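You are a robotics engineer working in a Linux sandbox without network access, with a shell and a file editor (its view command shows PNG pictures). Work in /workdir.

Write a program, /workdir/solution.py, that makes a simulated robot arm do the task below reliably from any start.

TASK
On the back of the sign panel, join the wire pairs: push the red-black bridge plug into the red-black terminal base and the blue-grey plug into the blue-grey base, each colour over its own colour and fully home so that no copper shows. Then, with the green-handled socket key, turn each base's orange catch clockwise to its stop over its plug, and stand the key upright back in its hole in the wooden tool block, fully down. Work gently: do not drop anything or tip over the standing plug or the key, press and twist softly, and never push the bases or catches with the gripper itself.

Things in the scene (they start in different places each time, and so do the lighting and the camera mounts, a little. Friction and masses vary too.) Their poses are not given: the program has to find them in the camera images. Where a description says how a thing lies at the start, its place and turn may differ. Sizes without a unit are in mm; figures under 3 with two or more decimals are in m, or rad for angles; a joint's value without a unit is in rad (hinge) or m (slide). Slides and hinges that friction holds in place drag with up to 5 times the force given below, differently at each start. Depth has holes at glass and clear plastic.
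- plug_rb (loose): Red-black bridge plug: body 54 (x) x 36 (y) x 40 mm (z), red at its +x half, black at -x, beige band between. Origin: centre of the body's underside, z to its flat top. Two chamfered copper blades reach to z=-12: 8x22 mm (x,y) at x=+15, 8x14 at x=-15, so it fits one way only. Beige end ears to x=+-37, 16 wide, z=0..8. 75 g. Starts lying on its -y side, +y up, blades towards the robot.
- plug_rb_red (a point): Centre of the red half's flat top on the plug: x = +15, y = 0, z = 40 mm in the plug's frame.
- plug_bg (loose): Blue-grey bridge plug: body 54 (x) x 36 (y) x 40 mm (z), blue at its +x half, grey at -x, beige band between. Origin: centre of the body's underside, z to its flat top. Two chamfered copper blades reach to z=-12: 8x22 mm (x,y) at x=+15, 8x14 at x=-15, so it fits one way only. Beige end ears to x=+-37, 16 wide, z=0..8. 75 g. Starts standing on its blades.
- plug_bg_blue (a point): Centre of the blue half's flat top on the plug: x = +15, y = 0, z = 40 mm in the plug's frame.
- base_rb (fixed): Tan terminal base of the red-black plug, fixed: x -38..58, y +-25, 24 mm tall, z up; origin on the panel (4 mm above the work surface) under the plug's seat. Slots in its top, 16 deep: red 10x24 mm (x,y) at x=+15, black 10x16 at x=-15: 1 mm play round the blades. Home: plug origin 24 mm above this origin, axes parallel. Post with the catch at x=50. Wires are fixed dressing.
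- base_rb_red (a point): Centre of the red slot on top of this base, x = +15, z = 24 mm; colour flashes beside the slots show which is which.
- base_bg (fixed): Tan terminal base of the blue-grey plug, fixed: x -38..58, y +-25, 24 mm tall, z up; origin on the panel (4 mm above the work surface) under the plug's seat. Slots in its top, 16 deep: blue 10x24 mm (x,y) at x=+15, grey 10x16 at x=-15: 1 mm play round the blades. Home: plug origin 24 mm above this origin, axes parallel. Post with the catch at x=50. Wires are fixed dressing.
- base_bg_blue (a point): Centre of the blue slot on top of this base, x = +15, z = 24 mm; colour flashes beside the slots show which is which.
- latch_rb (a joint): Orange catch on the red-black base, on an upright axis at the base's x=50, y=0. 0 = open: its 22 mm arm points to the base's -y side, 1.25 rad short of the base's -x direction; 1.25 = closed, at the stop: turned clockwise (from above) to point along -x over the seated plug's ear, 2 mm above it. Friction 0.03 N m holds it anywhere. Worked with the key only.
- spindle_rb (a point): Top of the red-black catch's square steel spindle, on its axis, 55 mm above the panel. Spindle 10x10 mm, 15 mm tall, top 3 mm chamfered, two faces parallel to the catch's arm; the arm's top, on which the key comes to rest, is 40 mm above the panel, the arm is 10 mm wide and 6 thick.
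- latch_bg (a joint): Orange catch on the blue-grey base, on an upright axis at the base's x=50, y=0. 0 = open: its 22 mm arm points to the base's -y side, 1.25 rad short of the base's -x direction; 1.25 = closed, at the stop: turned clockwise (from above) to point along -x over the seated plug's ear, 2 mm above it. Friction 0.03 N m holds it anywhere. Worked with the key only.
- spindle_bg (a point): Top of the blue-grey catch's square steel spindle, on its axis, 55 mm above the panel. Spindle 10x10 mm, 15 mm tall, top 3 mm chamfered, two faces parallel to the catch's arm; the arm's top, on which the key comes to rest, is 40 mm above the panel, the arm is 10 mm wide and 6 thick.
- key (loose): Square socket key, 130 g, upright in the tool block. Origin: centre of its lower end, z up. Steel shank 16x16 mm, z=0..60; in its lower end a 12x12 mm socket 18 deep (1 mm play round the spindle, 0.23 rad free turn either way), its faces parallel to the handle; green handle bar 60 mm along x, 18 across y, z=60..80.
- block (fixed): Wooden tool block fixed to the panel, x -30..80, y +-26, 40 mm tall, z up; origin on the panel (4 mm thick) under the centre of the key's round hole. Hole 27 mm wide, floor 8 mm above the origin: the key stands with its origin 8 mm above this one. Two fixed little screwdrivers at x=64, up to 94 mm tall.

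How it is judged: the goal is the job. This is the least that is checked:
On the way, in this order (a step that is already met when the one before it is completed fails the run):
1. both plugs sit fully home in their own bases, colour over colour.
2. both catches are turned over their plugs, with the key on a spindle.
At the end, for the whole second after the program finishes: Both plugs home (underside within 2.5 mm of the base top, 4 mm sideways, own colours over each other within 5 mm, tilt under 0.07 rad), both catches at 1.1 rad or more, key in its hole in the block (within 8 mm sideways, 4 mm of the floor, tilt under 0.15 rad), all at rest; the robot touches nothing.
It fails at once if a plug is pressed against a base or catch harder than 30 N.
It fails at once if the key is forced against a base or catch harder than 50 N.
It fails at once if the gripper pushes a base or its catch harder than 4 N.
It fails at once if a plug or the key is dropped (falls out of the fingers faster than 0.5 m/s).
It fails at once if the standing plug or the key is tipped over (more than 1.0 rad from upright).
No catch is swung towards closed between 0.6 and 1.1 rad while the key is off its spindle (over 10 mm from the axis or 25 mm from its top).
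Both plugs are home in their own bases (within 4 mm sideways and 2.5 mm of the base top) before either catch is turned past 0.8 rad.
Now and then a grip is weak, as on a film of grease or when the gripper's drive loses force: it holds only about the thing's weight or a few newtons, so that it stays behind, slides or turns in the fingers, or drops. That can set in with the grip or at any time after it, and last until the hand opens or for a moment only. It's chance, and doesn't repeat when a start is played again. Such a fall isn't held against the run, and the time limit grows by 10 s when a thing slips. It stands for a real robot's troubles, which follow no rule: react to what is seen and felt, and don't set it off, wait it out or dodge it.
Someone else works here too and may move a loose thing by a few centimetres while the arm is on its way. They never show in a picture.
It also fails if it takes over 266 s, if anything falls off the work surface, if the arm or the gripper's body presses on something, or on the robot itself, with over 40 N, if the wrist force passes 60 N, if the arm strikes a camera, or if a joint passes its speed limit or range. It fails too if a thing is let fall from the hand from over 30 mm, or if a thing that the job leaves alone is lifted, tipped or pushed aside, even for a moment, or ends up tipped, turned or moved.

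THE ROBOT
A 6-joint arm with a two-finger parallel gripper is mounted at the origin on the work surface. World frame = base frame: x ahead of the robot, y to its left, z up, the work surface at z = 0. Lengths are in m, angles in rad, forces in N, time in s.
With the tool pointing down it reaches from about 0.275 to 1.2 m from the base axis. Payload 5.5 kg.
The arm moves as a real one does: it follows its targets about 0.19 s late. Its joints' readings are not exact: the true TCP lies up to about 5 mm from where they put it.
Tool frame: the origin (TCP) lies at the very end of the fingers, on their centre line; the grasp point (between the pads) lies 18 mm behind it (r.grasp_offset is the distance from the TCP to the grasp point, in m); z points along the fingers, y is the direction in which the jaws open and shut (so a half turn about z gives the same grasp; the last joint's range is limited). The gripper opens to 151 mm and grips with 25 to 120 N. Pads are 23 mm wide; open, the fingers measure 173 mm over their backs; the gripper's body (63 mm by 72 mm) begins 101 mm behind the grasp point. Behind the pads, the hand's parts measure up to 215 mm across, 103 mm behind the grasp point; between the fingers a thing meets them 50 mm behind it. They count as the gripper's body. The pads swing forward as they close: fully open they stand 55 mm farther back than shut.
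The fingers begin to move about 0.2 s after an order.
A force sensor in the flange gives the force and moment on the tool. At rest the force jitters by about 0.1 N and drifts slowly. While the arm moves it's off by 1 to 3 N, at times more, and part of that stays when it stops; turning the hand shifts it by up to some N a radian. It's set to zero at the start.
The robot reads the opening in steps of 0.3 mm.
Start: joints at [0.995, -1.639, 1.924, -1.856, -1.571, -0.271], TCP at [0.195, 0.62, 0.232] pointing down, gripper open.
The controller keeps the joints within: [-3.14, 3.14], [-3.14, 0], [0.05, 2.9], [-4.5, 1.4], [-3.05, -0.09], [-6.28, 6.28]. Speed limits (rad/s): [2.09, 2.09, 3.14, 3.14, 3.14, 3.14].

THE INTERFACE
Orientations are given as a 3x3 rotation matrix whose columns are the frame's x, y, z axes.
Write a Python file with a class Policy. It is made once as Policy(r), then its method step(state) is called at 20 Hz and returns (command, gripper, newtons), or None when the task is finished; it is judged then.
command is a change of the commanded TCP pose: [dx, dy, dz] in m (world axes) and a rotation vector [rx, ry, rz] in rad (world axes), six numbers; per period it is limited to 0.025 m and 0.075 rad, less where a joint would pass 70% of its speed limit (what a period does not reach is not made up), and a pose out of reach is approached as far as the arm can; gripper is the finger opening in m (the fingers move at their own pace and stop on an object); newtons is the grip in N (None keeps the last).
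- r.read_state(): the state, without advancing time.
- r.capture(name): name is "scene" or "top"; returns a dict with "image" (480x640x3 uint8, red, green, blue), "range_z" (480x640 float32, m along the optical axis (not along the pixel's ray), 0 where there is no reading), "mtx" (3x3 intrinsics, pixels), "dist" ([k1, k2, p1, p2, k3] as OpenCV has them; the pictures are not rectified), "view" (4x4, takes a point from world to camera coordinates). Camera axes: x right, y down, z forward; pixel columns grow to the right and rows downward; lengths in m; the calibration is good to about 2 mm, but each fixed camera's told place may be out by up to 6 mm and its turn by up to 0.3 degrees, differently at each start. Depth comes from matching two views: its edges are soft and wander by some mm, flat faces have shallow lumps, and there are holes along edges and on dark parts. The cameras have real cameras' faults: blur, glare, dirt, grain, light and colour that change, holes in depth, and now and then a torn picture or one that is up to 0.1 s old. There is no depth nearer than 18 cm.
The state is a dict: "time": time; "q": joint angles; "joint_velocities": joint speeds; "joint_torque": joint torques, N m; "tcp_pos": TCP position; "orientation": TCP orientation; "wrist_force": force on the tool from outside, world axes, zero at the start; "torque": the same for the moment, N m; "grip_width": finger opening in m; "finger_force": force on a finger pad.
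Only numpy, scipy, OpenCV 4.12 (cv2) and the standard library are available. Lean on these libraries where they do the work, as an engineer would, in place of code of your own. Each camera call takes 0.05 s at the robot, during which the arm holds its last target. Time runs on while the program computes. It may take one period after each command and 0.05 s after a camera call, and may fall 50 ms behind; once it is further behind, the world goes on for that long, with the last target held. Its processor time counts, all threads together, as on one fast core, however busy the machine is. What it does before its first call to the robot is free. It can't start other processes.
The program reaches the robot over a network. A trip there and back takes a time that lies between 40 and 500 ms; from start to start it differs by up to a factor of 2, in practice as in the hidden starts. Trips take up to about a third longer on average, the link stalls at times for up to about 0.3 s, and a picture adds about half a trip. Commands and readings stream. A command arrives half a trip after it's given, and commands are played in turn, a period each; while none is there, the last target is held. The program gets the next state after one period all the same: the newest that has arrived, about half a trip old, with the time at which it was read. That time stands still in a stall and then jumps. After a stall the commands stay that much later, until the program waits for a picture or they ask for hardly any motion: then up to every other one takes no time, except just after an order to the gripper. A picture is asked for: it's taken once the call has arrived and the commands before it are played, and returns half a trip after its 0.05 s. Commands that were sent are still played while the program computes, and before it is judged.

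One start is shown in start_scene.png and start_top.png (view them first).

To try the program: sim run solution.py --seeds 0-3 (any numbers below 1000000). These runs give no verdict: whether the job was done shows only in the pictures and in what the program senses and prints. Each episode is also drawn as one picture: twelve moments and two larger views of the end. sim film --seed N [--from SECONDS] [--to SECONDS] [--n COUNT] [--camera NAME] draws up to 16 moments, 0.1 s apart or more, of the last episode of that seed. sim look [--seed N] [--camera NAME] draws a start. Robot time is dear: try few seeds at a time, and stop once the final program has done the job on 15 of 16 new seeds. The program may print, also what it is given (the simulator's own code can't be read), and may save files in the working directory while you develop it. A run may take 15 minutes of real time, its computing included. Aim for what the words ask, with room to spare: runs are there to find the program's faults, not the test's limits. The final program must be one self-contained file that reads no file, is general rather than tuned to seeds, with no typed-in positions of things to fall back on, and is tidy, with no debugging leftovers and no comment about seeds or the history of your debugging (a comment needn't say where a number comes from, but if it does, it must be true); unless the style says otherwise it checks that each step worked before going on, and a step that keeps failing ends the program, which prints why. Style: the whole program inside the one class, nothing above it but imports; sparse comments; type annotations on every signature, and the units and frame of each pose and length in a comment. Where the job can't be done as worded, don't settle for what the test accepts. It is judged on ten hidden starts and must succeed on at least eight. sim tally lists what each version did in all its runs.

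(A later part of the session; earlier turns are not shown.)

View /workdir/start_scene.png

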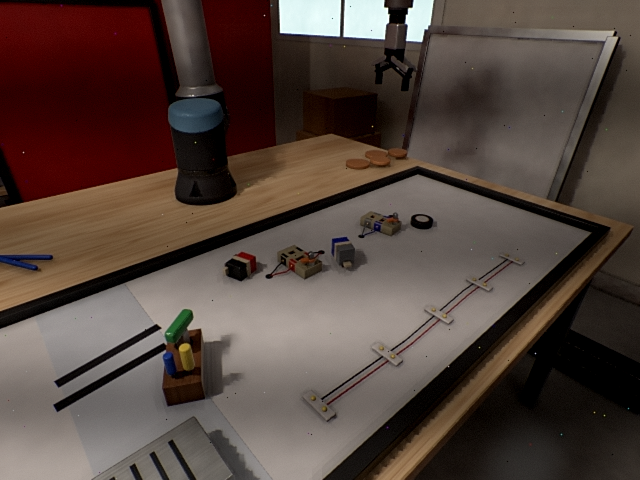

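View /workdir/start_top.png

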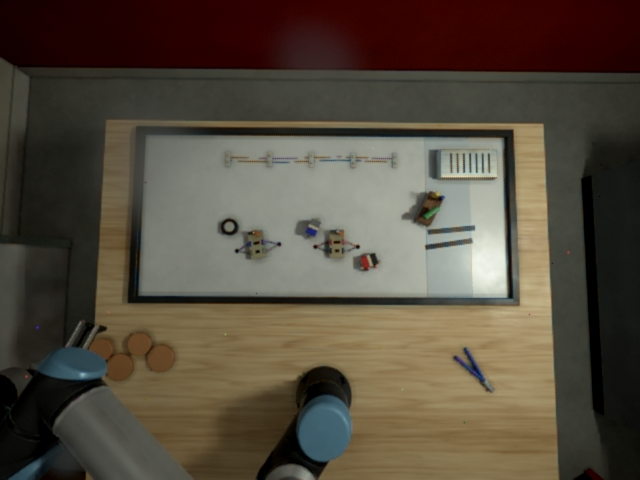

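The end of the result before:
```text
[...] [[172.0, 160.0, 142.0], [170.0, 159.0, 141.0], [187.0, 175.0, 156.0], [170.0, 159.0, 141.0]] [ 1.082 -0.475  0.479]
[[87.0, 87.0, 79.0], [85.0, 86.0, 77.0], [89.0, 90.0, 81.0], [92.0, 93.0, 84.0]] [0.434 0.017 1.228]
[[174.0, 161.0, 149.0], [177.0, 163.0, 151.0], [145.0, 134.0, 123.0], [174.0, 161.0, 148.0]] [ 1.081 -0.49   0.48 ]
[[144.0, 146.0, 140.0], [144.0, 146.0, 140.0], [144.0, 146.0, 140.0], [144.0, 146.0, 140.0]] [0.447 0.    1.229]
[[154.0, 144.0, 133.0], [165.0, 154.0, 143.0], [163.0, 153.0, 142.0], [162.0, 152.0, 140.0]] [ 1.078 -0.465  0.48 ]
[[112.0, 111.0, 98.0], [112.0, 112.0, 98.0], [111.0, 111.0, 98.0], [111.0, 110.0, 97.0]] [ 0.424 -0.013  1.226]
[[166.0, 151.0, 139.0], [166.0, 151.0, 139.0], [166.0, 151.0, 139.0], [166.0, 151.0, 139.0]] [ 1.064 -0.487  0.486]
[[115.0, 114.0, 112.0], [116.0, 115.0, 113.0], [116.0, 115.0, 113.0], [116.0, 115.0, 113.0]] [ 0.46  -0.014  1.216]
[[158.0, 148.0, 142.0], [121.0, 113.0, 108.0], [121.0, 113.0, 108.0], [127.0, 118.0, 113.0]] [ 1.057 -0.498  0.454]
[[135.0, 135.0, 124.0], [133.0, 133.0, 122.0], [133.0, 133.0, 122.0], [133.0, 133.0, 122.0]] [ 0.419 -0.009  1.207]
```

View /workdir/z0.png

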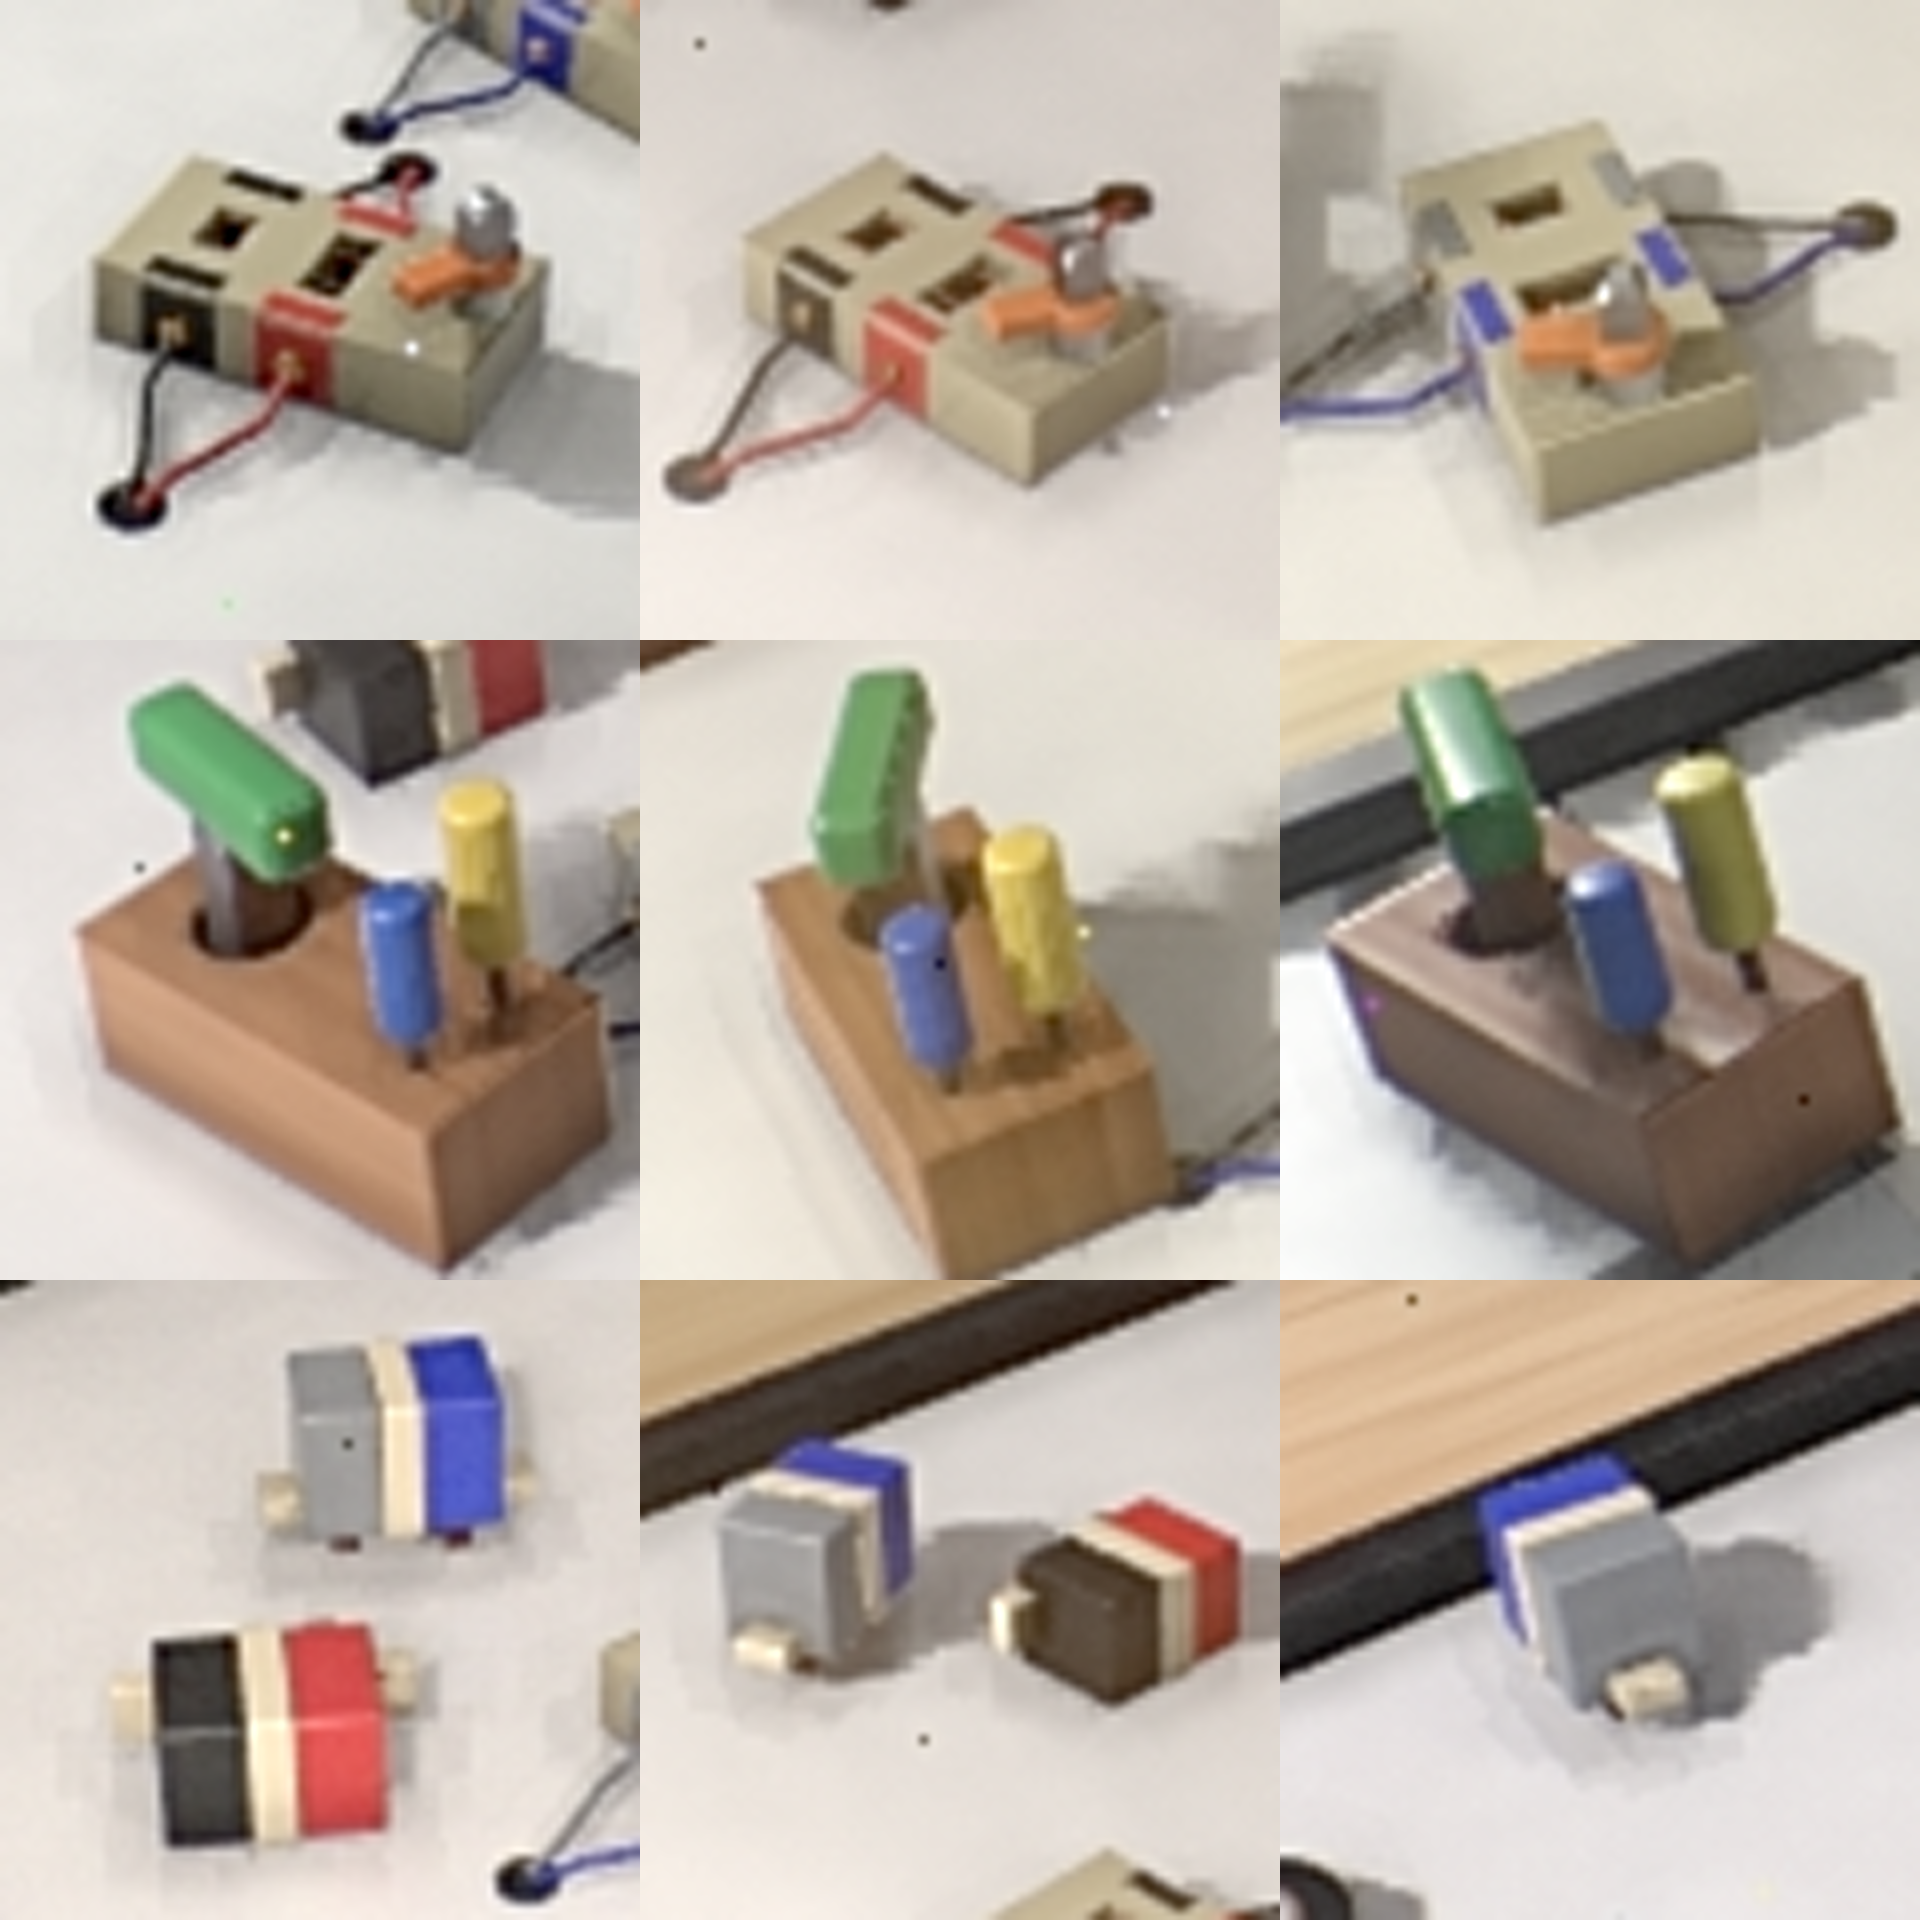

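```bash
cd /workdir; mkdir -p src; cat > src/b_models.py <<'E'
    # ---------------------------------------------------------------- geometry

    @staticmethod
    def pose(pos: ArrayLike = (0, 0, 0), rotvec: ArrayLike = (0, 0, 0)) -> np.ndarray:
        # pos: m, rotvec: rad, both in the parent frame of the 4x4 pose returned.
        out = np.eye(4)
        out[:3, :3] = cv2.Rodrigues(np.array(rotvec, float))[0]
        out[:3, 3] = pos
        return out

    @staticmethod
    def carry(pose: np.ndarray, points: ArrayLike) -> np.ndarray:
        # points: m, taken from the pose's own frame to its parent frame.
        return np.asarray(points, float) @ pose[:3, :3].T + pose[:3, 3]

    @staticmethod
    def turn_between(start: np.ndarray, end: np.ndarray) -> np.ndarray:
        # Rotation vector (rad, parent axes) from one pose to another.
        return Rotation.from_matrix(end[:3, :3] @ start[:3, :3].T).as_rotvec()

    def nudged(self, pose: np.ndarray, shift: ArrayLike = (0, 0, 0), turn: ArrayLike = (0, 0, 0),
               pivot: np.ndarray | None = None) -> np.ndarray:
        # shift: m, turn: rad, pivot: m (default: the pose's origin); all in the parent frame.
        pivot = pose[:3, 3] if pivot is None else pivot
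        return self.pose(pivot + shift, turn) @ self.pose(-pivot) @ pose

    def part(self, paint: str, x: tuple, y: tuple, z: tuple, shape: str = "box",
             frame: np.ndarray | None = None) -> dict:
        """A convex piece, kept as an intersection of slabs."""
        # x, y, z: extents in mm, in `frame` (a pose in m in the body's frame). Result: m, body frame.
        span = np.sort([x, y, z]) / 1000
        half = (span[:, 1] - span[:, 0]) / 2
        normals, widths = np.eye(3), half
        if shape != "box":
            edges = np.array([[1, 1, 0], [1, -1, 0], [1, 0, 1], [1, 0, -1], [0, 1, 1], [0, 1, -1]])
            edges, radius = (edges[:2], half[0]) if shape == "round" else (edges, 0.004)
            normals = np.vstack([normals, edges / np.sqrt(2)])
            widths = np.r_[half, np.abs(edges) @ half / np.sqrt(2) - radius * (np.sqrt(2) - 1)]
        place = (np.eye(4) if frame is None else frame) @ self.pose(span.mean(1))
        corners = self.carry(place, half * list(itertools.product((-1, 1), repeat=3)))
        return dict(paint=paint, centre=place[:3, 3], normals=normals @ place[:3, :3].T,
                    widths=widths, corners=corners)

    def wire(self, paint: str, start: tuple, end: tuple) -> dict:
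        # start, end: mm, body frame.
        along = np.subtract(end, start)
        turn = Rotation.align_vectors([along], [[0, 0, 1]])[0].as_rotvec()
        return self.part(paint, (-1.5, 1.5), (-1.5, 1.5), (0, np.linalg.norm(along)),
                         frame=self.pose(np.divide(start, 1000), turn))

    def plug_model(self, plus: str, minus: str) -> list[dict]:
        # Extents: mm, plug frame.
        return [self.part(plus, (6, 27), (-18, 18), (0, 40)),
                self.part(minus, (-27, -6), (-18, 18), (0, 40)),
                self.part("beige", (-6, 6), (-18, 18), (0, 40)),
                self.part("beige", (-37, 37), (-8, 8), (0.1, 8)),
                self.part("copper", (11, 19), (-11, 11), (-9, 0)),
                self.part("copper", (13, 17), (-9, 9), (-12, -9)),
                self.part("copper", (-19, -11), (-7, 7), (-9, 0)),
                self.part("copper", (-17, -13), (-5, 5), (-12, -9))]

    def base_model(self, plus: str, minus: str, catch: float) -> list[dict]:
        # Extents: mm, base frame; catch: rad from open.
        arm = self.pose((0.05, 0, 0), (0, 0, self.CATCH_TRAVEL - catch))
        parts = [self.part("tan", (-38, 58), (-25, 25), (0, 24)),
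                 self.part("slot", (10, 20), (-12, 12), (23, 24.05)),
                 self.part("slot", (-20, -10), (-8, 8), (23, 24.05)),
                 self.part("steel", (-6, 6), (-6, 6), (24, 34), "round", arm),
                 self.part("orange", (-9, 9), (-9, 9), (34, 40), "round", arm),
                 self.part("orange", (-22, 0), (-5, 5), (34, 40), frame=arm),
                 self.part("steel", (-5, 5), (-5, 5), (40, 53.5), frame=arm)]
        for side in (-1, 1):
            parts.append(self.part("black", (-8, 8), (67 * side, 83 * side), (0, 1), "round"))
            for paint, x in ((plus, 15), (minus, -15)):
                parts += [self.part(paint, (x - 9, x + 9), (17 * side, 23 * side), (23, 24.3)),
                          self.part(paint, (x - 10, x + 10), (24 * side, 25.5 * side), (1, 23)),
                          self.wire(paint, (x, 27 * side, 12), (x, 40 * side, 4)),
                          self.wire(paint, (x, 40 * side, 4), (x / 5, 73 * side, 2))]
        return parts

    def block_model(self) -> list[dict]:
        # Extents: mm, block frame.
        return [self.part("wood", (-30, 80), (-26, 26), (0, 40)),
                self.part("slot", (-13.5, 13.5), (-13.5, 13.5), (39, 40.05), "round"),
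                self.part("yellow", (57, 71), (5, 19), (54, 94), "round"),
                self.part("sky", (57, 71), (-19, -5), (48, 82), "round")]

    def key_model(self) -> list[dict]:
        # Extents: mm, key frame.
        return [self.part("green", (-30, 30), (-9, 9), (60, 80), "bevelled"),
                self.part("steel", (-8, 8), (-8, 8), (0, 60))]

    def pad_retreat(self, width: float) -> float:
        # m by which the finger tips stand behind the TCP at this opening (m).
        return self.LINK - np.sqrt(self.LINK ** 2 - (width / 2) ** 2)

    def hand_model(self, width: float) -> list[dict]:
        # width: m. Extents: mm, tool frame. "vague" pieces only hide what is behind them.
        swing = np.arcsin(width / 2 / self.LINK)
        gap, tip = 500 * width, -1000 * self.pad_retreat(width)
        parts = [self.part("vague", (-22, 22), (-38, 38), (-160, -115)),
                 self.part("vague", (-32, 32), (-42, 42), (-290, -155))]
        for side in (-1, 1):
            inner = self.pose((0, 0.010 * side, -0.119), (-swing * side, 0, 0))
            outer = self.pose((0, 0.024 * side, -0.137), (-swing * side, 0, 0))
            parts += [self.part("pad", (-11.5, 11.5), (gap * side, (gap + 9) * side), (tip - 36, tip)),
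                      self.part("vague", (-13, 13), (gap * side, (gap + 20) * side), (tip - 55, tip - 34)),
                      self.part("vague", (-14, 14), (-7, 7), (0, 84), frame=inner),
                      self.part("vague", (-25, 25), (-9, 9), (-8, 90), frame=outer)]
        return parts

E
cat > src/c_vision.py <<'E'
    # ---------------------------------------------------------------- vision

    def photo(self, camera: str) -> dict:
        return self.develop(camera, self.r.capture(camera))

    def develop(self, camera: str, raw: dict) -> dict:
        """A picture with colours relative to the panel's and a world point (m) for each pixel."""
        lens = (np.array(raw["mtx"], float), np.array(raw["dist"], float))
        if camera not in self.rays:
            rows, cols = raw["range_z"].shape
            flat = cv2.initUndistortRectifyMap if False else None
            grid = np.stack(np.meshgrid(np.arange(cols), np.arange(rows)), -1).astype(np.float32)
            flat = cv2.undistortPoints(grid.reshape(-1, 1, 2), *lens).reshape(rows, cols, 2)
            self.rays[camera] = np.dstack([flat, np.ones((rows, cols), np.float32)])
        # Camera pose: m, world frame.
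        eye = self.camera_fix[camera] @ np.linalg.inv(raw["view"])
        depth = raw["range_z"]
        points = cv2.transform(self.rays[camera] * depth[..., None], eye[:3].astype(np.float32))
        inside = (depth > 0) & self.on_panel(points)
        bare = inside & (np.abs(points[..., 2] - self.PANEL_Z) < 0.012)
        image = raw["image"].astype(np.float32)
        coarse = self.spread(image[::8, ::8], bare[::8, ::8] & (image[::8, ::8].min(2) > 35), 3.5)
        white = cv2.resize(coarse, image.shape[1::-1]) + 1
        return dict(camera=camera, lens=lens, eye=eye, depth=depth, points=points, inside=inside,
                    bare=bare, image=image, white=white)

    def on_panel(self, points: np.ndarray) -> np.ndarray:
        # points: m, world frame.
        (x0, x1), (y0, y1) = self.WORKSPACE
        return (points[..., 0] > x0) & (points[..., 0] < x1) & (points[..., 1] > y0) & (points[..., 1] < y1)

    @staticmethod
    def spread(image: np.ndarray, known: np.ndarray, sigma: float) -> np.ndarray:
        """Smooth colours carried from the known pixels into the rest."""
        stack = np.dstack([image * known[..., None], known]).astype(np.float32)
        total = (cv2.GaussianBlur(stack, (0, 0), sigma) + 1e-3 * cv2.GaussianBlur(stack, (0, 0), 3 * sigma)
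                 + 1e-6 * np.array(cv2.mean(stack), np.float32))
        return total[..., :3] / (total[..., 3:] + 1e-12)

    def project(self, view: dict, points: ArrayLike) -> np.ndarray:
        # points: m, world frame; result: pixels (column, row).
        local = self.carry(np.linalg.inv(view["eye"]), np.reshape(points, (-1, 3)))
        matrix, (k1, k2, p1, p2, k3) = view["lens"]
        x, y = (local[:, :2] / np.maximum(local[:, 2:], 0.05)).T
        r2 = np.minimum(x * x + y * y, 1.5)
        radial = 1 + r2 * (k1 + r2 * (k2 + r2 * k3))
        bent = np.c_[x * radial + 2 * p1 * x * y + p2 * (r2 + 2 * x * x),
                     y * radial + 2 * p2 * x * y + p1 * (r2 + 2 * y * y)]
        return bent * np.diag(matrix)[:2] + matrix[:2, 2]

    def window(self, view: dict, points: np.ndarray, margin: int, fine: int) -> dict | None:
        """The picture's part round some points (m, world frame), with fine x fine rays per pixel."""
        pixels = self.project(view, points)
        low = np.maximum(np.floor(pixels.min(0)).astype(int) - margin, 1)
        high = np.minimum(np.ceil(pixels.max(0)).astype(int) + margin, np.array(view["depth"].shape[::-1]) - 1)
        if (high - low).min() < 8:
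            return None
        cols, rows = np.meshgrid(*[np.arange(n * fine) for n in high - low])
        # Staggered rays resolve edges that run along the pixel grid.
        u = low[0] + (cols + (rows % fine + 0.5) / fine) / fine - 0.5
        v = low[1] + (rows + (fine - cols % fine - 0.5) / fine) / fine - 0.5
        rays = cv2.remap(self.rays[view["camera"]], u.astype(np.float32), v.astype(np.float32), cv2.INTER_LINEAR)
        rays = np.einsum("ij,hwj->ihw", view["eye"][:3, :3].astype(np.float32), rays)
        return dict(view=view, low=low, size=high - low, fine=fine, rays=np.ascontiguousarray(rays),
                    crop=np.s_[low[1]:high[1], low[0]:high[0]])

    def render(self, window: dict, poses: dict[str, np.ndarray], onto: tuple | None = None) -> tuple:
        """Depth (m, optical axis) and face code of each ray, for bodies at world poses (m)."""
        rays, view = window["rays"], window["view"]
        depth, code = ((np.full(rays.shape[1:], 9, np.float32), np.zeros(rays.shape[1:], np.int32))
                       if onto is None else (onto[0].copy(), onto[1].copy()))
        for name, pose in poses.items():
            parts = self.models[name]
            pixels = self.project(view, self.carry(pose, np.vstack([p["corners"] for p in parts])))
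            pixels = (pixels.reshape(-1, 8, 2) - window["low"] + 0.5) * window["fine"]
            lows = np.maximum(pixels.min(1) - 1, 0).astype(int)
            highs = np.minimum(pixels.max(1) + 2, depth.shape[::-1]).astype(int)
            eye = (view["eye"][:3, 3] - pose[:3, 3]) @ pose[:3, :3]
            for part, (u0, v0), (u1, v1) in zip(parts, lows, highs):
                if u1 <= u0 or v1 <= v0:
                    continue
                box = np.s_[v0:v1, u0:u1]
                normals = (part["normals"] @ pose[:3, :3].T).astype(np.float32)
                slope = 1 / (normals @ rays[:, v0:v1, u0:u1].reshape(3, -1) + 1e-9)
                middle = (part["normals"] @ (part["centre"] - eye)).astype(np.float32)[:, None] * slope
                reach = part["widths"].astype(np.float32)[:, None] * np.abs(slope)
                enter = middle - reach
                near = enter.max(0)
                hit = (near < (middle + reach).min(0)) & (near < depth[box].ravel())
                where = hit.reshape(depth[box].shape)
                depth[box][where] = near[hit]
                code[box][where] = (1000 * self.BODIES.index(name) + 10 * list(self.PAINTS).index(part["paint"])
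                                    + enter[:, hit].argmax(0))
        return depth, code

    def outline(self, name: str, pose: np.ndarray) -> np.ndarray:
        # Corners (m, world frame) of a body's clearly drawn parts.
        return self.carry(pose, np.vstack([p["corners"] for p in self.models[name] if p["paint"] != "vague"]))

    def compare(self, window: dict, poses: dict[str, np.ndarray], twists: dict[str, np.ndarray],
                blur: float) -> tuple[np.ndarray, np.ndarray, float]:
        """Normal equations and misfit of the drawn bodies against the picture; face colours are free."""
        # poses: m, world frame; twists[name][k]: 4x4 world motion of the body per unit of parameter k.
        view, fine, (cols, rows) = window["view"], window["fine"], window["size"]
        depth, code = self.render(window, poses, window["still"])
        faces = np.flatnonzero(np.bincount(np.r_[0, code.ravel()]))
        face = np.searchsorted(faces, code)
        pixel = (np.arange(rows * fine) // fine * cols)[:, None] + np.arange(cols * fine) // fine
        cover = np.bincount((pixel * len(faces) + face).ravel(), minlength=rows * cols * len(faces))
        cover = cover.reshape(rows, cols, -1).astype(np.float32) / fine ** 2
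        paint = faces % 1000 // 10
        moving = np.isin(faces // 1000, [self.BODIES.index(n) for n in poses]) & (paint != self.VAGUE)
        square = np.ones((3, 3), np.uint8)
        drawn = depth[fine // 2::fine, fine // 2::fine]
        measured = view["depth"][window["crop"]]
        hidden = (measured > 0) & (measured < cv2.erode(drawn, square, iterations=2) - 0.06) \
            & (view["points"][window["crop"]][..., 2] > 0.13) & (cv2.erode(drawn, square, iterations=2) < 9)
        hidden = cv2.dilate(cv2.morphologyEx(hidden.astype(np.uint8), cv2.MORPH_OPEN, square), square, iterations=3)
        hidden = (hidden > 0) | (cv2.dilate(cover[..., paint == self.VAGUE].sum(2), square) > 0)
        own = cover[..., moving].sum(2)
        used = (cv2.dilate(own, square, iterations=int(1.5 + blur)) > 0) & ~hidden
        if (own * used).sum() < 15:
            return 0, 0, np.nan
        sharp = view["image"][window["crop"]] / view["white"][window["crop"]].mean((0, 1))
        image = cv2.GaussianBlur(sharp, (0, 0), blur)
        open_ground = (cv2.erode(cover[..., 0], square, iterations=int(0.7 + blur)) > 0.99) & ~hidden
        ground = self.spread(sharp, open_ground, 2.2 * blur)
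        soft = np.hypot(blur, self.LENS_BLUR[view["camera"]])
        cover = cv2.GaussianBlur(cover, (0, 0), soft).reshape(rows, cols, -1)[used]
        target = image[used] - cover[:, :1] * ground[used]
        cover, usual = cover[:, 1:], self.palette[paint[1:]]
        weight = np.ones(len(target), np.float32)
        for _ in range(3):
            gram = (cover.T * weight) @ cover + 0.1 * np.eye(len(usual))
            colours = np.linalg.solve(gram, (cover.T * weight) @ target + 0.1 * usual)
            residual = target - cover @ colours
            error = (residual ** 2).sum(1)
            noise = max(np.median(error), 0.025 ** 2)
            weight = 1 / (1 + error / (4 * noise))

        # A pixel changes where an edge crosses it, and the edge moves with the nearer surface.
        count = len(next(iter(twists.values())))
        tint = np.vstack([np.zeros(3), colours])
        eye, to_pixels = view["eye"], view["lens"][0][0, 0]
        slopes = np.zeros((rows * cols, count, 3))
        for axis, stride in enumerate((1, cols * fine)):
            v, u = np.nonzero(np.diff(face, axis=1 - axis))
            first = v * cols * fine + u
            pair = np.stack([first, first + stride])
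            sides, cells = face.ravel()[pair], pixel.ravel()[pair]
            shade = tint[sides] + (sides == 0)[..., None] * ground.reshape(-1, 3)[cells]
            front = np.where(depth.ravel()[pair[0]] < depth.ravel()[pair[1]], *pair)
            ray, far = window["rays"].reshape(3, -1)[:, front].T, depth.ravel()[front][:, None]
            point = np.c_[eye[:3, 3] + ray * far, np.ones(len(ray))]
            across = (eye[:3, axis] - (ray @ eye[:3, axis])[:, None] * eye[:3, 2]) * to_pixels / far
            flow = np.zeros((len(ray), count))
            for name, twist in twists.items():
                mine = code.ravel()[front] // 1000 == self.BODIES.index(name)
                flow[mine] = np.einsum("kni,ni->nk", point[mine] @ twist[:, :3].transpose(0, 2, 1), across[mine])
            change = (flow[..., None] * (shade[0] - shade[1])[:, None]).reshape(len(ray), 3 * count) / (2 * fine)
            scatter = csr_matrix((np.ones(cells.size), (cells.ravel(), np.tile(np.arange(len(ray)), 2))),
                                 (rows * cols, len(ray)))
            slopes += (scatter @ change).reshape(slopes.shape)
        slopes = cv2.GaussianBlur(slopes.reshape(rows, cols, -1).astype(np.float32), (0, 0), soft)[used]
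        slopes = slopes - cover @ np.linalg.solve(gram, (cover.T * weight) @ slopes)
        slopes = slopes.reshape(-1, count, 3).transpose(0, 2, 1).reshape(-1, count)
        # Neighbouring pixels share their errors, so each counts for a fraction.
        weighted = slopes.T * np.repeat(weight, 3) / (noise * 12)
        area = cover.sum(0) * moving[1:]
        off_colour = np.linalg.norm(self.hue(colours) - self.hue(usual), axis=1) @ area / area.sum()
        misfit = np.sqrt(np.minimum(error, 0.3 ** 2).mean()) + 0.4 * off_colour
        window["dbg"] = (image, used, residual, colours, faces, area, misfit - 0.4 * off_colour, off_colour)  # DEV
        return weighted @ slopes, weighted @ residual.ravel(), float(misfit)

    @staticmethod
    def hue(colours: np.ndarray) -> np.ndarray:
        """Colour in terms that shade and shadow change little."""
        level = np.log(np.maximum(colours, 0) + 0.25)
        return level @ np.array([[0.7, 0.4, 0.13], [-0.7, 0.4, 0.13], [0, -0.8, 0.13]], np.float32)

    def fit(self, views: list[dict], place: Callable[[np.ndarray], dict[str, np.ndarray]], spread: ArrayLike,
            blurs: tuple = (2.0, 2.0, 1.4, 1.4, 0.7, 0.7, 0.7, 0.7)) -> tuple[np.ndarray, np.ndarray, float]:
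        """Parameters of `place` that best explain the views, their covariance, and the misfit."""
        # place maps parameters (m or rad, expected 0 +- spread) to world poses (m).
        prior = np.diag(1 / np.square(spread))
        x = np.zeros(len(prior))
        start = place(x)
        points = np.vstack([self.outline(name, pose) for name, pose in start.items()])
        windows = [w for w in (self.window(view, points, 9, 3) for view in views) if w]
        for window in windows:
            window["still"] = self.render(window, {n: p for n, p in self.poses.items() if n not in start})
        info, misfits = prior, []
        for blur in blurs:
            poses = place(x)
            moved = [place(x + step) for step in 1e-4 * np.eye(len(x))]
            twists = {name: (np.array([m[name] for m in moved]) @ np.linalg.inv(pose) - np.eye(4)) / 1e-4
                      for name, pose in poses.items()}
            terms = [self.compare(window, poses, twists, blur) for window in windows]
            info = prior + sum(term[0] for term in terms)
            x = x + 1.2 * np.linalg.solve(info, sum(term[1] for term in terms) - prior @ x)
            misfits = [term[2] for term in terms if np.isfinite(term[2])]
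        self.dbg = (windows, place(x))  # DEV
        return x, np.linalg.inv(info), float(np.mean(misfits)) if misfits else np.inf

    def fit_resting(self, views: list[dict], name: str, guess: np.ndarray, **options: tuple) -> tuple:
        """Refine the place and yaw of a body at rest: world pose (m) and misfit."""
        def place(x: np.ndarray) -> dict[str, np.ndarray]:
            return {name: self.nudged(guess, (x[0], x[1], 0), (0, 0, x[2]))}
        x, _, misfit = self.fit(views, place, (0.01, 0.01, 0.3), **options)
        return place(x)[name], misfit

    def search(self, view: dict, name: str, attitudes: list[np.ndarray], region: np.ndarray) -> list[tuple]:
        """Slide a drawing of each attitude over a region; (cost, world pose) of each, best first."""
        # attitudes: world poses (m) of the body in the region's middle; region: corner points (m, world).
        area = self.window(view, region, 30, 1)
        crop = area["crop"]
        height = view["points"][crop][..., 2]
        seen = ((view["depth"][crop] > 0) & (height < 0.13)).astype(np.float32)
        look = np.dstack([self.hue(cv2.GaussianBlur(view["image"][crop] / view["white"][crop], (0, 0), 0.8)),
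                          seen * np.clip(height, 0, 0.13) * self.HEIGHT_WEIGHT])
        layers = np.dstack([look, (look ** 2).sum(2) + 0.02 * (1 - seen), seen])
        allowed = np.zeros(height.shape, np.uint8)
        cv2.fillConvexPoly(allowed, cv2.convexHull((self.project(view, region) - area["low"]).astype(np.int32)), 1)
        found = []
        for pose in attitudes:
            patch = self.window(view, self.outline(name, pose), 3, 2)
            if patch is None:
                continue
            depth, code = self.render(patch, {name: pose})
            level = np.where(code > 0, view["eye"][2, 3] + depth * patch["rays"][2], self.PANEL_Z)
            drawing = np.dstack([self.palette[code % 1000 // 10], level * self.HEIGHT_WEIGHT, code > 0])
            drawing = cv2.resize(drawing.astype(np.float32), patch["size"], interpolation=cv2.INTER_AREA)
            mask = cv2.dilate(drawing[..., 4], np.ones((5, 5), np.uint8))
            mask /= mask.sum()
            drawing = cv2.GaussianBlur(drawing[..., :4], (0, 0), 1.0)
            drawing[..., :3] = self.hue(drawing[..., :3])
            kernel = np.dstack([-2 * drawing, np.ones_like(mask), drawing[..., 3] ** 2]) * mask[..., None]
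            if (patch["size"] > area["size"]).any():
                continue
            cost = cv2.matchTemplate(layers, kernel, cv2.TM_CCORR) + ((drawing[..., :3] ** 2).sum(2) * mask).sum()
            anchor = np.round(self.project(view, pose[:3, 3])[0]).astype(int) - patch["low"]
            cost[allowed[anchor[1]:, anchor[0]:][:cost.shape[0], :cost.shape[1]] == 0] = np.inf
            best, _, corner, _ = cv2.minMaxLoc(cost)
            u, v = area["low"] + corner + anchor
            ray = view["eye"][:3, :3] @ self.rays[view["camera"]][v, u]
            spot = view["eye"][:3, 3] + ray * (pose[2, 3] - view["eye"][2, 3]) / ray[2]
            found.append((best, self.nudged(pose, spot - pose[:3, 3])))
        return sorted(found, key=lambda item: item[0])

E
sed -i '/initUndistortRectifyMap/d' src/c_vision.py
cat > src/a_head.py <<'E'
import itertools
from collections.abc import Callable, Generator
from typing import Any

import cv2
import numpy as np
from numpy.typing import ArrayLike
from scipy.sparse import csr_matrix
from scipy.spatial.transform import Rotation


class Policy:
    PANEL_Z = 0.004  # m, world frame
    WORKSPACE = ((0.27, 0.80), (-0.52, 0.52))  # m, world x and y
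    CATCH_TRAVEL = 1.25  # rad
    LINK = 0.080  # m, length of the links on which the pads swing
    BODIES = ("", "hand", "base_rb", "base_bg", "block", "plug_rb", "plug_bg", "key")
    # Red, green, blue as a share of the panel's.
    PAINTS = dict(panel=(1, 1, 1), vague=(0.3, 0.3, 0.3), pad=(0.15, 0.15, 0.15), red=(0.75, 0.17, 0.17),
                  black=(0.15, 0.15, 0.15), blue=(0.15, 0.17, 0.7), grey=(0.5, 0.53, 0.55),
                  beige=(0.95, 0.88, 0.72), copper=(0.4, 0.2, 0.12), tan=(0.72, 0.68, 0.5),
                  slot=(0.2, 0.15, 0.1), steel=(0.45, 0.45, 0.45), orange=(0.95, 0.45, 0.2),
                  wood=(0.55, 0.35, 0.2), yellow=(0.85, 0.75, 0.2), sky=(0.2, 0.3, 0.7), green=(0.25, 0.6, 0.3))
    VAGUE = 1
    LENS_BLUR = dict(scene=0.3, top=0.8)  # pixels
    HEIGHT_WEIGHT = 10.0  # per m, against colour

    def __init__(self, r: Any) -> None:
        cv2.setNumThreads(1)
        self.r = r
        self.palette = np.array(list(self.PAINTS.values()), np.float32)
        self.models = dict(plug_rb=self.plug_model("red", "black"), plug_bg=self.plug_model("blue", "grey"),
                           base_rb=self.base_model("red", "black", 0), base_bg=self.base_model("blue", "grey", 0),
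                           block=self.block_model(), key=self.key_model())
        self.rays = {}
        self.camera_fix = dict(scene=np.eye(4), top=np.eye(4))
        self.poses = {}

E
cat src/a_head.py src/b_models.py src/c_vision.py > vis.py
cat > t1.py <<'E'
import os;os.environ['OPENBLAS_NUM_THREADS']='1'
import pickle,glob,numpy as np,cv2,time,sys
from vis import Policy
np.set_printoptions(precision=3,suppress=True,linewidth=200)
def tile(P,w,poses,size=300):
    im,used,res=w['dbg'][:3]
    v=w['view'];im=v['image'][w['crop']]/v['white'][w['crop']].mean((0,1))
    f=int(size/max(w['size']))or 1
    big=cv2.resize(np.clip(im,0,2)**.75*210,None,fx=f,fy=f,interpolation=cv2.INTER_CUBIC).clip(0,255).astype(np.uint8)
    w2=P.window(v,np.zeros((1,3))+w['pts'],9,f) if 'pts' in w else None
    r=np.zeros(im.shape);r[used]=res*3+.5
    r=cv2.resize((r.clip(0,1)*255).astype(np.uint8),None,fx=f,fy=f,interpolation=cv2.INTER_NEAREST)
    c=P.render(w,poses,w['still'])[1]
    pal=cv2.resize((P.palette[c%1000//10]*(1-.1*(c%10))[...,None]*220).astype(np.uint8),big.shape[1::-1],interpolation=cv2.INTER_AREA)
    o=np.zeros((size,3*size,3),np.uint8)
    for i,a in enumerate((big,pal,r)): o[:a.shape[0],i*size:i*size+a.shape[1]]=a[:size,:size,::-1]
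    return o
def level(P,views):
    pts=np.vstack([v['points'][v['bare']][::7] for v in views]).astype(float);c=pts.mean(0)
    A=np.c_[pts[:,:2]-c[:2],np.ones(len(pts))];k=np.ones(len(pts),bool)
    for i in range(4):
        s=np.linalg.lstsq(A[k],pts[k,2]-P.PANEL_Z,rcond=None)[0];e=pts[:,2]-P.PANEL_Z-A@s;k=abs(e)<2.3*e[k].std()
    cam=views[0]['camera'];eye=views[0]['eye'][:3,3]
    F=P.nudged(np.eye(4),turn=(-s[1],s[0],0),pivot=eye)
    F[2,3]+=P.PANEL_Z-P.carry(F,[c[0],c[1],P.PANEL_Z+s[2]])[2]
    P.camera_fix[cam]=F@P.camera_fix[cam];return s
def yaw(T): return np.arctan2(T[1,0],T[0,0])
if __name__=='__main__':
  cols={};out=[]
  for f in sorted(glob.glob('d/c*.pkl')):
    caps=pickle.load(open(f,'rb'));P=Policy(None)
    t=time.process_time()
    for j in (0,1): print('level',level(P,[P.develop(*c) for c in caps[j::2][:2]])*1000)
    sc=P.develop(*caps[2]);tp=P.develop(*caps[3]);print('dev',time.process_time()-t)
    reg=np.array([[x,y,0.004] for x in P.WORKSPACE[0] for y in P.WORKSPACE[1]]);m=reg.mean(0)
    for n,rest,z in (('base_rb',(0,0,0),0),('base_bg',(0,0,0),0),('block',(0,0,0),0),('plug_rb',(np.pi/2,0,0),.018),('plug_bg',(0,0,0),.012)):
        t=time.process_time()
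        fo=P.search(tp,n,[P.pose(m+[0,0,z],(0,0,a))@P.pose(rotvec=rest) for a in np.arange(24)*np.pi/12],reg)
        t1=time.process_time()
        T,mis=P.fit_resting([tp],n,fo[0][1]);t2=time.process_time();P.poses[n]=T
        print(n,[round(c,3) for c,_ in fo[:6]],fo[0][1][:2,3],T[:2,3],round(yaw(T),3),round(mis,3),round(t1-t,2),round(t2-t1,2))
    P.poses['key']=P.poses['block']@P.pose((0,0,.008))
    T=P.poses['key'];fo=P.search(tp,'key',[P.nudged(T,turn=(0,0,a)) for a in np.arange(12)*np.pi/12],T[:3,3]+np.array([[1,1,0],[1,-1,0],[-1,1,0],[-1,-1,0]])*.008)
    P.poses['key']=fo[0][1];top={};tl={}
    for n in P.poses:
        P.poses[n],mis=P.fit_resting([tp],n,P.poses[n]);top[n]=(P.poses[n],mis);tl[n]=tile(P,P.dbg[0][0],P.dbg[1])
        d=P.dbg[0][0]['dbg']
        for c,fa,a in zip(d[3],d[4][1:],d[5]):
            if a>6: cols.setdefault(('top',list(P.PAINTS)[fa%1000//10]),[]).append(c)
    for it in range(2):
      for n in P.poses:
        t=time.process_time()
        P.poses[n],mis=P.fit_resting([sc],n,P.poses[n])
        if it:
            d=P.dbg[0][0]['dbg']
            print('  ',n,(P.poses[n]-top[n][0])[:2,3]*1000,round(yaw(P.poses[n])-yaw(top[n][0]),3),round(top[n][1],3),round(mis,3),np.array(d[6:]),round(time.process_time()-t,2))
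            tl[n]=np.hstack([tl[n],tile(P,P.dbg[0][0],P.dbg[1])])
            for c,fa,a in zip(d[3],d[4][1:],d[5]):
                if a>6: cols.setdefault(('scene',list(P.PAINTS)[fa%1000//10]),[]).append(c)
    cv2.imwrite('f%s.png'%f[3],np.vstack(list(tl.values())))
  for k in sorted(cols,key=lambda k:k[::-1]): print(k,np.median(cols[k],0),np.std(cols[k],0))
E
python3 t1.py
```

```text
level [-5.12   2.986  5.965]
level [ 1.66   0.278 -3.329]
dev 0.18861005199999992
base_rb [0.016, 0.019, 0.022, 0.023, 0.023, 0.025] [0.567 0.007] [0.567 0.006] -0.338 0.177 0.82 0.07
base_bg [0.019, 0.019, 0.021, 0.022, 0.024, 0.024] [0.567 0.007] [0.566 0.015] -0.346 0.236 0.81 0.08
block [0.11, 0.11, 0.11, 0.115, 0.115, 0.119] [ 0.599 -0.007] [0.591 0.   ] 2.535 0.257 0.67 0.08
plug_rb [0.022, 0.023, 0.027, 0.036, 0.039, 0.048] [0.56  0.243] [0.564 0.242] 1.886 0.163 0.77 0.05
plug_bg [0.019, 0.02, 0.029, 0.036, 0.045, 0.056] [ 0.441 -0.139] [ 0.441 -0.133] 1.405 0.155 0.71 0.04
   base_rb [-0.26  -2.936] -0.064 0.202 0.212 [0.144 0.169] 0.16
   base_bg [ 2.535 -3.623] 0.02 0.263 0.237 [0.142 0.237] 0.15
   block [-2.687 -2.006] -0.099 0.275 0.308 [0.124 0.46 ] 0.13
   plug_rb [-2.665 -3.643] -0.014 0.162 0.147 [0.1   0.119] 0.05
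   plug_bg [-0.659 -3.925] -0.025 0.153 0.17 [0.134 0.09 ] 0.05
   key [ 2.381 -6.897] -0.178 0.291 0.293 [0.126 0.417] 0.09
level [ 0.142  2.26  -0.887]
level [ 1.337  4.802 -1.861]
dev 0.14952620900000024
base_rb [0.01, 0.017, 0.018, 0.023, 0.023, 0.024] [ 0.649 -0.056] [ 0.647 -0.056] 0.314 0.138 0.83 0.09
base_bg [0.01, 0.016, 0.017, 0.02, 0.021, 0.021] [0.609 0.097] [0.608 0.097] -0.06 0.137 0.82 0.08
block [0.095, 0.099, 0.103, 0.104, 0.106, 0.109] [ 0.429 -0.401] [ 0.432 -0.39 ] 0.25 0.202 0.77 0.06
plug_rb [0.018, 0.022, 0.026, 0.035, 0.042, 0.047] [ 0.442 -0.227] [ 0.444 -0.226] 1.352 0.14 0.76 0.04
plug_bg [0.013, 0.018, 0.023, 0.037, 0.044, 0.057] [0.447 0.192] [0.451 0.186] 1.301 0.117 0.72 0.03
   base_rb [ 8.753 -7.   ] -0.003 0.131 0.174 [0.122 0.129] 0.12
   base_bg [ 8.762 -8.061] -0.006 0.137 0.18 [0.124 0.141] 0.1
   block [ 8.791 -6.3  ] -0.018 0.17 0.269 [0.158 0.279] 0.13
   plug_rb [11.481 -7.247] -0.016 0.14 0.184 [0.119 0.162] 0.06
   plug_bg [ 8.222 -8.631] 0.028 0.116 0.16 [0.111 0.123] 0.04
   key [11.705 -7.647] 0.069 0.156 0.269 [0.154 0.287] 0.07
level [-2.767 -2.654  3.865]
level [ 1.25  -0.136 -1.226]
dev 0.1620586149999994
base_rb [0.014, 0.018, 0.022, 0.023, 0.023, 0.025] [ 0.559 -0.021] [ 0.559 -0.022] -0.153 0.147 0.78 0.09
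base_bg [0.014, 0.018, 0.022, 0.023, 0.024, 0.025] [0.626 0.213] [0.625 0.212] -0.324 0.148 0.83 0.08
block [0.1, 0.101, 0.102, 0.103, 0.103, 0.104] [0.464 0.42 ] [0.466 0.41 ] 0.069 0.198 0.7 0.05
plug_rb [0.014, 0.017, 0.028, 0.032, 0.045, 0.046] [0.427 0.04 ] [0.424 0.039] 1.503 0.129 0.72 0.04
plug_bg [0.022, 0.025, 0.032, 0.039, 0.047, 0.053] [ 0.465 -0.144] [ 0.468 -0.139] 2.842 0.154 0.76 0.05
   base_rb [ 7.991 -4.034] 0.004 0.147 0.18 [0.126 0.134] 0.12
   base_bg [ 5.226 -5.331] 0.009 0.148 0.18 [0.123 0.143] 0.09
   block [ 4.837 -7.625] -0.012 0.127 0.139 [0.095 0.11 ] 0.08
   plug_rb [ 9.566 -6.974] -0.003 0.129 0.168 [0.13  0.096] 0.05
   plug_bg [-7.185 -1.333] 0.133 0.155 0.308 [0.167 0.352] 0.06
   key [-1.174  4.733] 0.059 0.098 0.212 [0.147 0.163] 0.05
level [0.144 4.977 0.184]
level [ 5.432 -0.055  4.071]
dev 0.15588974399999955
base_rb [0.02, 0.028, 0.028, 0.03, 0.03, 0.03] [0.608 0.165] [0.605 0.162] -0.284 0.158 0.79 0.07
base_bg [0.029, 0.03, 0.033, 0.033, 0.035, 0.036] [ 0.632 -0.183] [ 0.631 -0.18 ] -0.312 0.159 0.86 0.09
block [0.081, 0.084, 0.088, 0.089, 0.091, 0.093] [0.64  0.155] [0.635 0.162] 2.693 0.28 0.77 0.08
plug_rb [0.038, 0.038, 0.055, 0.055, 0.057, 0.058] [ 0.476 -0.031] [ 0.475 -0.03 ] 1.656 0.185 0.77 0.05
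plug_bg [0.023, 0.029, 0.035, 0.052, 0.055, 0.076] [0.439 0.12 ] [0.442 0.114] 1.867 0.176 0.77 0.04
   base_rb [ 0.981 -2.996] -0.012 0.181 0.199 [0.138 0.152] 0.11
   base_bg [ 0.353 -2.661] 0.003 0.158 0.183 [0.122 0.153] 0.17
   block [ -2.856 -15.752] -0.173 0.288 0.329 [0.154 0.438] 0.13
   plug_rb [ 2.104 -2.592] -0.027 0.185 0.184 [0.106 0.196] 0.06
   plug_bg [ 0.155 -4.131] 0.042 0.168 0.185 [0.13  0.138] 0.05
   key [ 4.753 -4.617] 0.036 0.274 0.345 [0.19  0.387] 0.06
level [ 1.073 -1.821 -0.461]
level [ 0.455 -2.769 -6.345]
dev 0.14098660599999846
base_rb [0.014, 0.019, 0.02, 0.022, 0.022, 0.024] [ 0.639 -0.085] [ 0.635 -0.085] 0.057 0.147 0.79 0.07
base_bg [0.013, 0.02, 0.02, 0.022, 0.024, 0.024] [0.546 0.206] [0.546 0.202] -0.237 0.154 0.77 0.08
block [0.09, 0.098, 0.1, 0.101, 0.101, 0.103] [0.424 0.429] [0.429 0.425] -0.483 0.184 0.8 0.05
plug_rb [0.018, 0.023, 0.029, 0.035, 0.04, 0.049] [0.479 0.032] [0.48  0.032] 1.62 0.151 0.74 0.04
plug_bg [0.018, 0.019, 0.029, 0.033, 0.046, 0.052] [ 0.431 -0.032] [ 0.432 -0.03 ] 2.011 0.16 0.7 0.04
   base_rb [-0.843  0.927] 0.002 0.146 0.168 [0.111 0.143] 0.12
   base_bg [-0.422 -2.843] 0.004 0.154 0.159 [0.106 0.134] 0.1
   block [ 0.884 -4.826] -0.023 0.133 0.148 [0.103 0.114] 0.07
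   plug_rb [ 0.167 -1.252] 0.004 0.152 0.175 [0.107 0.171] 0.05
   plug_bg [ 1.129 -0.867] 0.006 0.16 0.176 [0.116 0.151] 0.05
   key [ 2.89  -8.981] -0.007 0.103 0.162 [0.108 0.134] 0.05
level [-2.919  0.706  5.057]
level [-0.066 -0.819 -3.327]
dev 0.14085859500000097
base_rb [0.016, 0.024, 0.025, 0.025, 0.027, 0.027] [0.61  0.047] [0.61  0.047] -0.298 0.156 0.81 0.08
base_bg [0.031, 0.033, 0.034, 0.037, 0.037, 0.037] [0.61  0.047] [0.605 0.053] -0.193 0.227 0.82 0.09
block [0.072, 0.074, 0.075, 0.089, 0.092, 0.092] [ 0.559 -0.244] [ 0.559 -0.234] 0.197 0.181 0.74 0.06
plug_rb [0.029, 0.034, 0.037, 0.044, 0.05, 0.053] [ 0.445 -0.139] [ 0.448 -0.138] 1.539 0.187 0.74 0.04
plug_bg [0.014, 0.015, 0.028, 0.031, 0.05, 0.05] [0.556 0.24 ] [0.556 0.235] 0.453 0.115 0.75 0.05
   base_rb [ 3.262 -2.445] 0.006 0.194 0.195 [0.136 0.147] 0.16
   base_bg [ 8.87  -1.347] -0.029 0.227 0.26 [0.133 0.318] 0.13
   block [ 4.625 -2.048] -0.009 0.145 0.206 [0.136 0.176] 0.14
   plug_rb [ 6.271 -3.628] -0.014 0.188 0.168 [0.117 0.127] 0.07
   plug_bg [ 2.376 -4.315] 0.029 0.115 0.151 [0.113 0.096] 0.05
   key [9.492 2.517] -0.027 0.168 0.182 [0.105 0.192] 0.07
level [ 0.706 -0.309  1.523]
level [ 1.827 -5.128 -3.566]
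dev 0.12907033500000153
base_rb [0.019, 0.02, 0.025, 0.026, 0.026, 0.029] [0.638 0.08 ] [0.636 0.077] -0.079 0.187 0.84 0.09
base_bg [0.021, 0.024, 0.025, 0.027, 0.029, 0.03] [ 0.657 -0.03 ] [ 0.654 -0.026] -0.119 0.172 0.87 0.09
block [0.095, 0.098, 0.098, 0.1, 0.101, 0.104] [0.67  0.073] [0.661 0.082] 2.893 0.296 0.76 0.07
plug_rb [0.02, 0.021, 0.034, 0.035, 0.049, 0.051] [ 0.561 -0.114] [ 0.561 -0.11 ] 0.946 0.096 0.8 0.05
plug_bg [0.017, 0.026, 0.026, 0.043, 0.044, 0.064] [ 0.515 -0.028] [ 0.514 -0.026] 1.001 0.137 0.73 0.04
   base_rb [ 4.694 -4.717] -0.015 0.21 0.165 [0.117 0.12 ] 0.16
   base_bg [ 3.963 -3.36 ] -0.004 0.172 0.161 [0.113 0.12 ] 0.17
   block [24.198  9.852] -6.108 0.304 0.306 [0.109 0.492] 0.17
   plug_rb [ 5.437 -4.249] 0.012 0.096 0.161 [0.133 0.069] 0.07
   plug_bg [ 5.625 -4.968] -0.016 0.138 0.147 [0.114 0.081] 0.06
   key [ 18.654 -25.923] -0.21 0.322 0.276 [0.127 0.373] 0.1
level [-3.686  0.299  2.585]
level [ 5.405 -1.174  1.713]
dev 0.18034452800000622
base_rb [0.017, 0.021, 0.022, 0.024, 0.024, 0.025] [ 0.626 -0.073] [ 0.625 -0.074] -0.19 0.159 0.88 0.07
base_bg [0.015, 0.022, 0.022, 0.023, 0.024, 0.026] [0.645 0.04 ] [0.643 0.038] 0.219 0.148 0.88 0.1
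block [0.075, 0.093, 0.098, 0.101, 0.103, 0.104] [0.589 0.245] [0.588 0.235] -0.289 0.211 0.8 0.06
plug_rb [0.018, 0.023, 0.028, 0.037, 0.041, 0.053] [0.434 0.176] [0.437 0.172] 1.618 0.125 0.81 0.05
plug_bg [0.018, 0.02, 0.029, 0.034, 0.048, 0.051] [ 0.391 -0.196] [ 0.393 -0.193] 2.982 0.146 0.78 0.03
   base_rb [10.141  0.347] -0.006 0.157 0.169 [0.127 0.106] 0.16
   base_bg [10.08   0.743] 0.005 0.148 0.168 [0.127 0.101] 0.15
   block [12.556  1.774] -0.016 0.155 0.122 [0.093 0.072] 0.11
   plug_rb [11.395  0.354] 0.008 0.124 0.139 [0.109 0.076] 0.05
   plug_bg [1.351 2.973] -0.022 0.146 0.204 [0.152 0.128] 0.06
   key [ 8.864 -0.853] -0.073 0.139 0.142 [0.096 0.117] 0.06
('scene', 'beige') [1.066 1.013 0.901] [0.268 0.259 0.214]
('top', 'beige') [0.958 0.928 0.79 ] [0.231 0.206 0.163]
('scene', 'black') [0.222 0.205 0.173] [0.199 0.202 0.203]
('top', 'black') [0.267 0.262 0.237] [0.246 0.245 0.257]
('scene', 'blue') [0.286 0.293 0.636] [0.228 0.232 0.234]
('top', 'blue') [0.243 0.24  0.626] [0.188 0.179 0.186]
('scene', 'copper') [0.274 0.153 0.079] [0.168 0.129 0.119]
('top', 'copper') [0.512 0.356 0.197] [0.158 0.146 0.134]
('scene', 'green') [0.46  0.738 0.476] [0.391 0.326 0.386]
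('top', 'green') [0.385 0.594 0.396] [0.231 0.27  0.257]
('scene', 'grey') [0.597 0.601 0.591] [0.215 0.218 0.203]
('top', 'grey') [0.562 0.581 0.565] [0.241 0.245 0.229]
('scene', 'orange') [0.891 0.5   0.291] [0.218 0.124 0.097]
('top', 'orange') [0.761 0.411 0.269] [0.179 0.11  0.113]
('scene', 'red') [0.757 0.293 0.255] [0.147 0.099 0.121]
('top', 'red') [0.734 0.278 0.241] [0.209 0.148 0.136]
('scene', 'sky') [0.436 0.45  0.827] [0.366 0.341 0.256]
('top', 'sky') [0.354 0.409 0.631] [0.183 0.15  0.063]
('scene', 'slot') [0.351 0.226 0.136] [0.233 0.249 0.251]
('top', 'slot') [0.234 0.21  0.138] [0.202 0.197 0.195]
('scene', 'steel') [0.491 0.455 0.425] [0.163 0.177 0.185]
('top', 'steel') [0.462 0.408 0.366] [0.188 0.179 0.244]
('scene', 'tan') [0.789 0.747 0.613] [0.165 0.162 0.135]
('top', 'tan') [0.744 0.703 0.552] [0.226 0.224 0.199]
('scene', 'wood') [0.652 0.508 0.366] [0.202 0.248 0.269]
('top', 'wood') [0.581 0.526 0.389] [0.19  0.212 0.252]
('scene', 'yellow') [1.004 0.964 0.56 ] [0.211 0.225 0.341]
('top', 'yellow') [0.96  0.877 0.474] [0.198 0.161 0.119]
```

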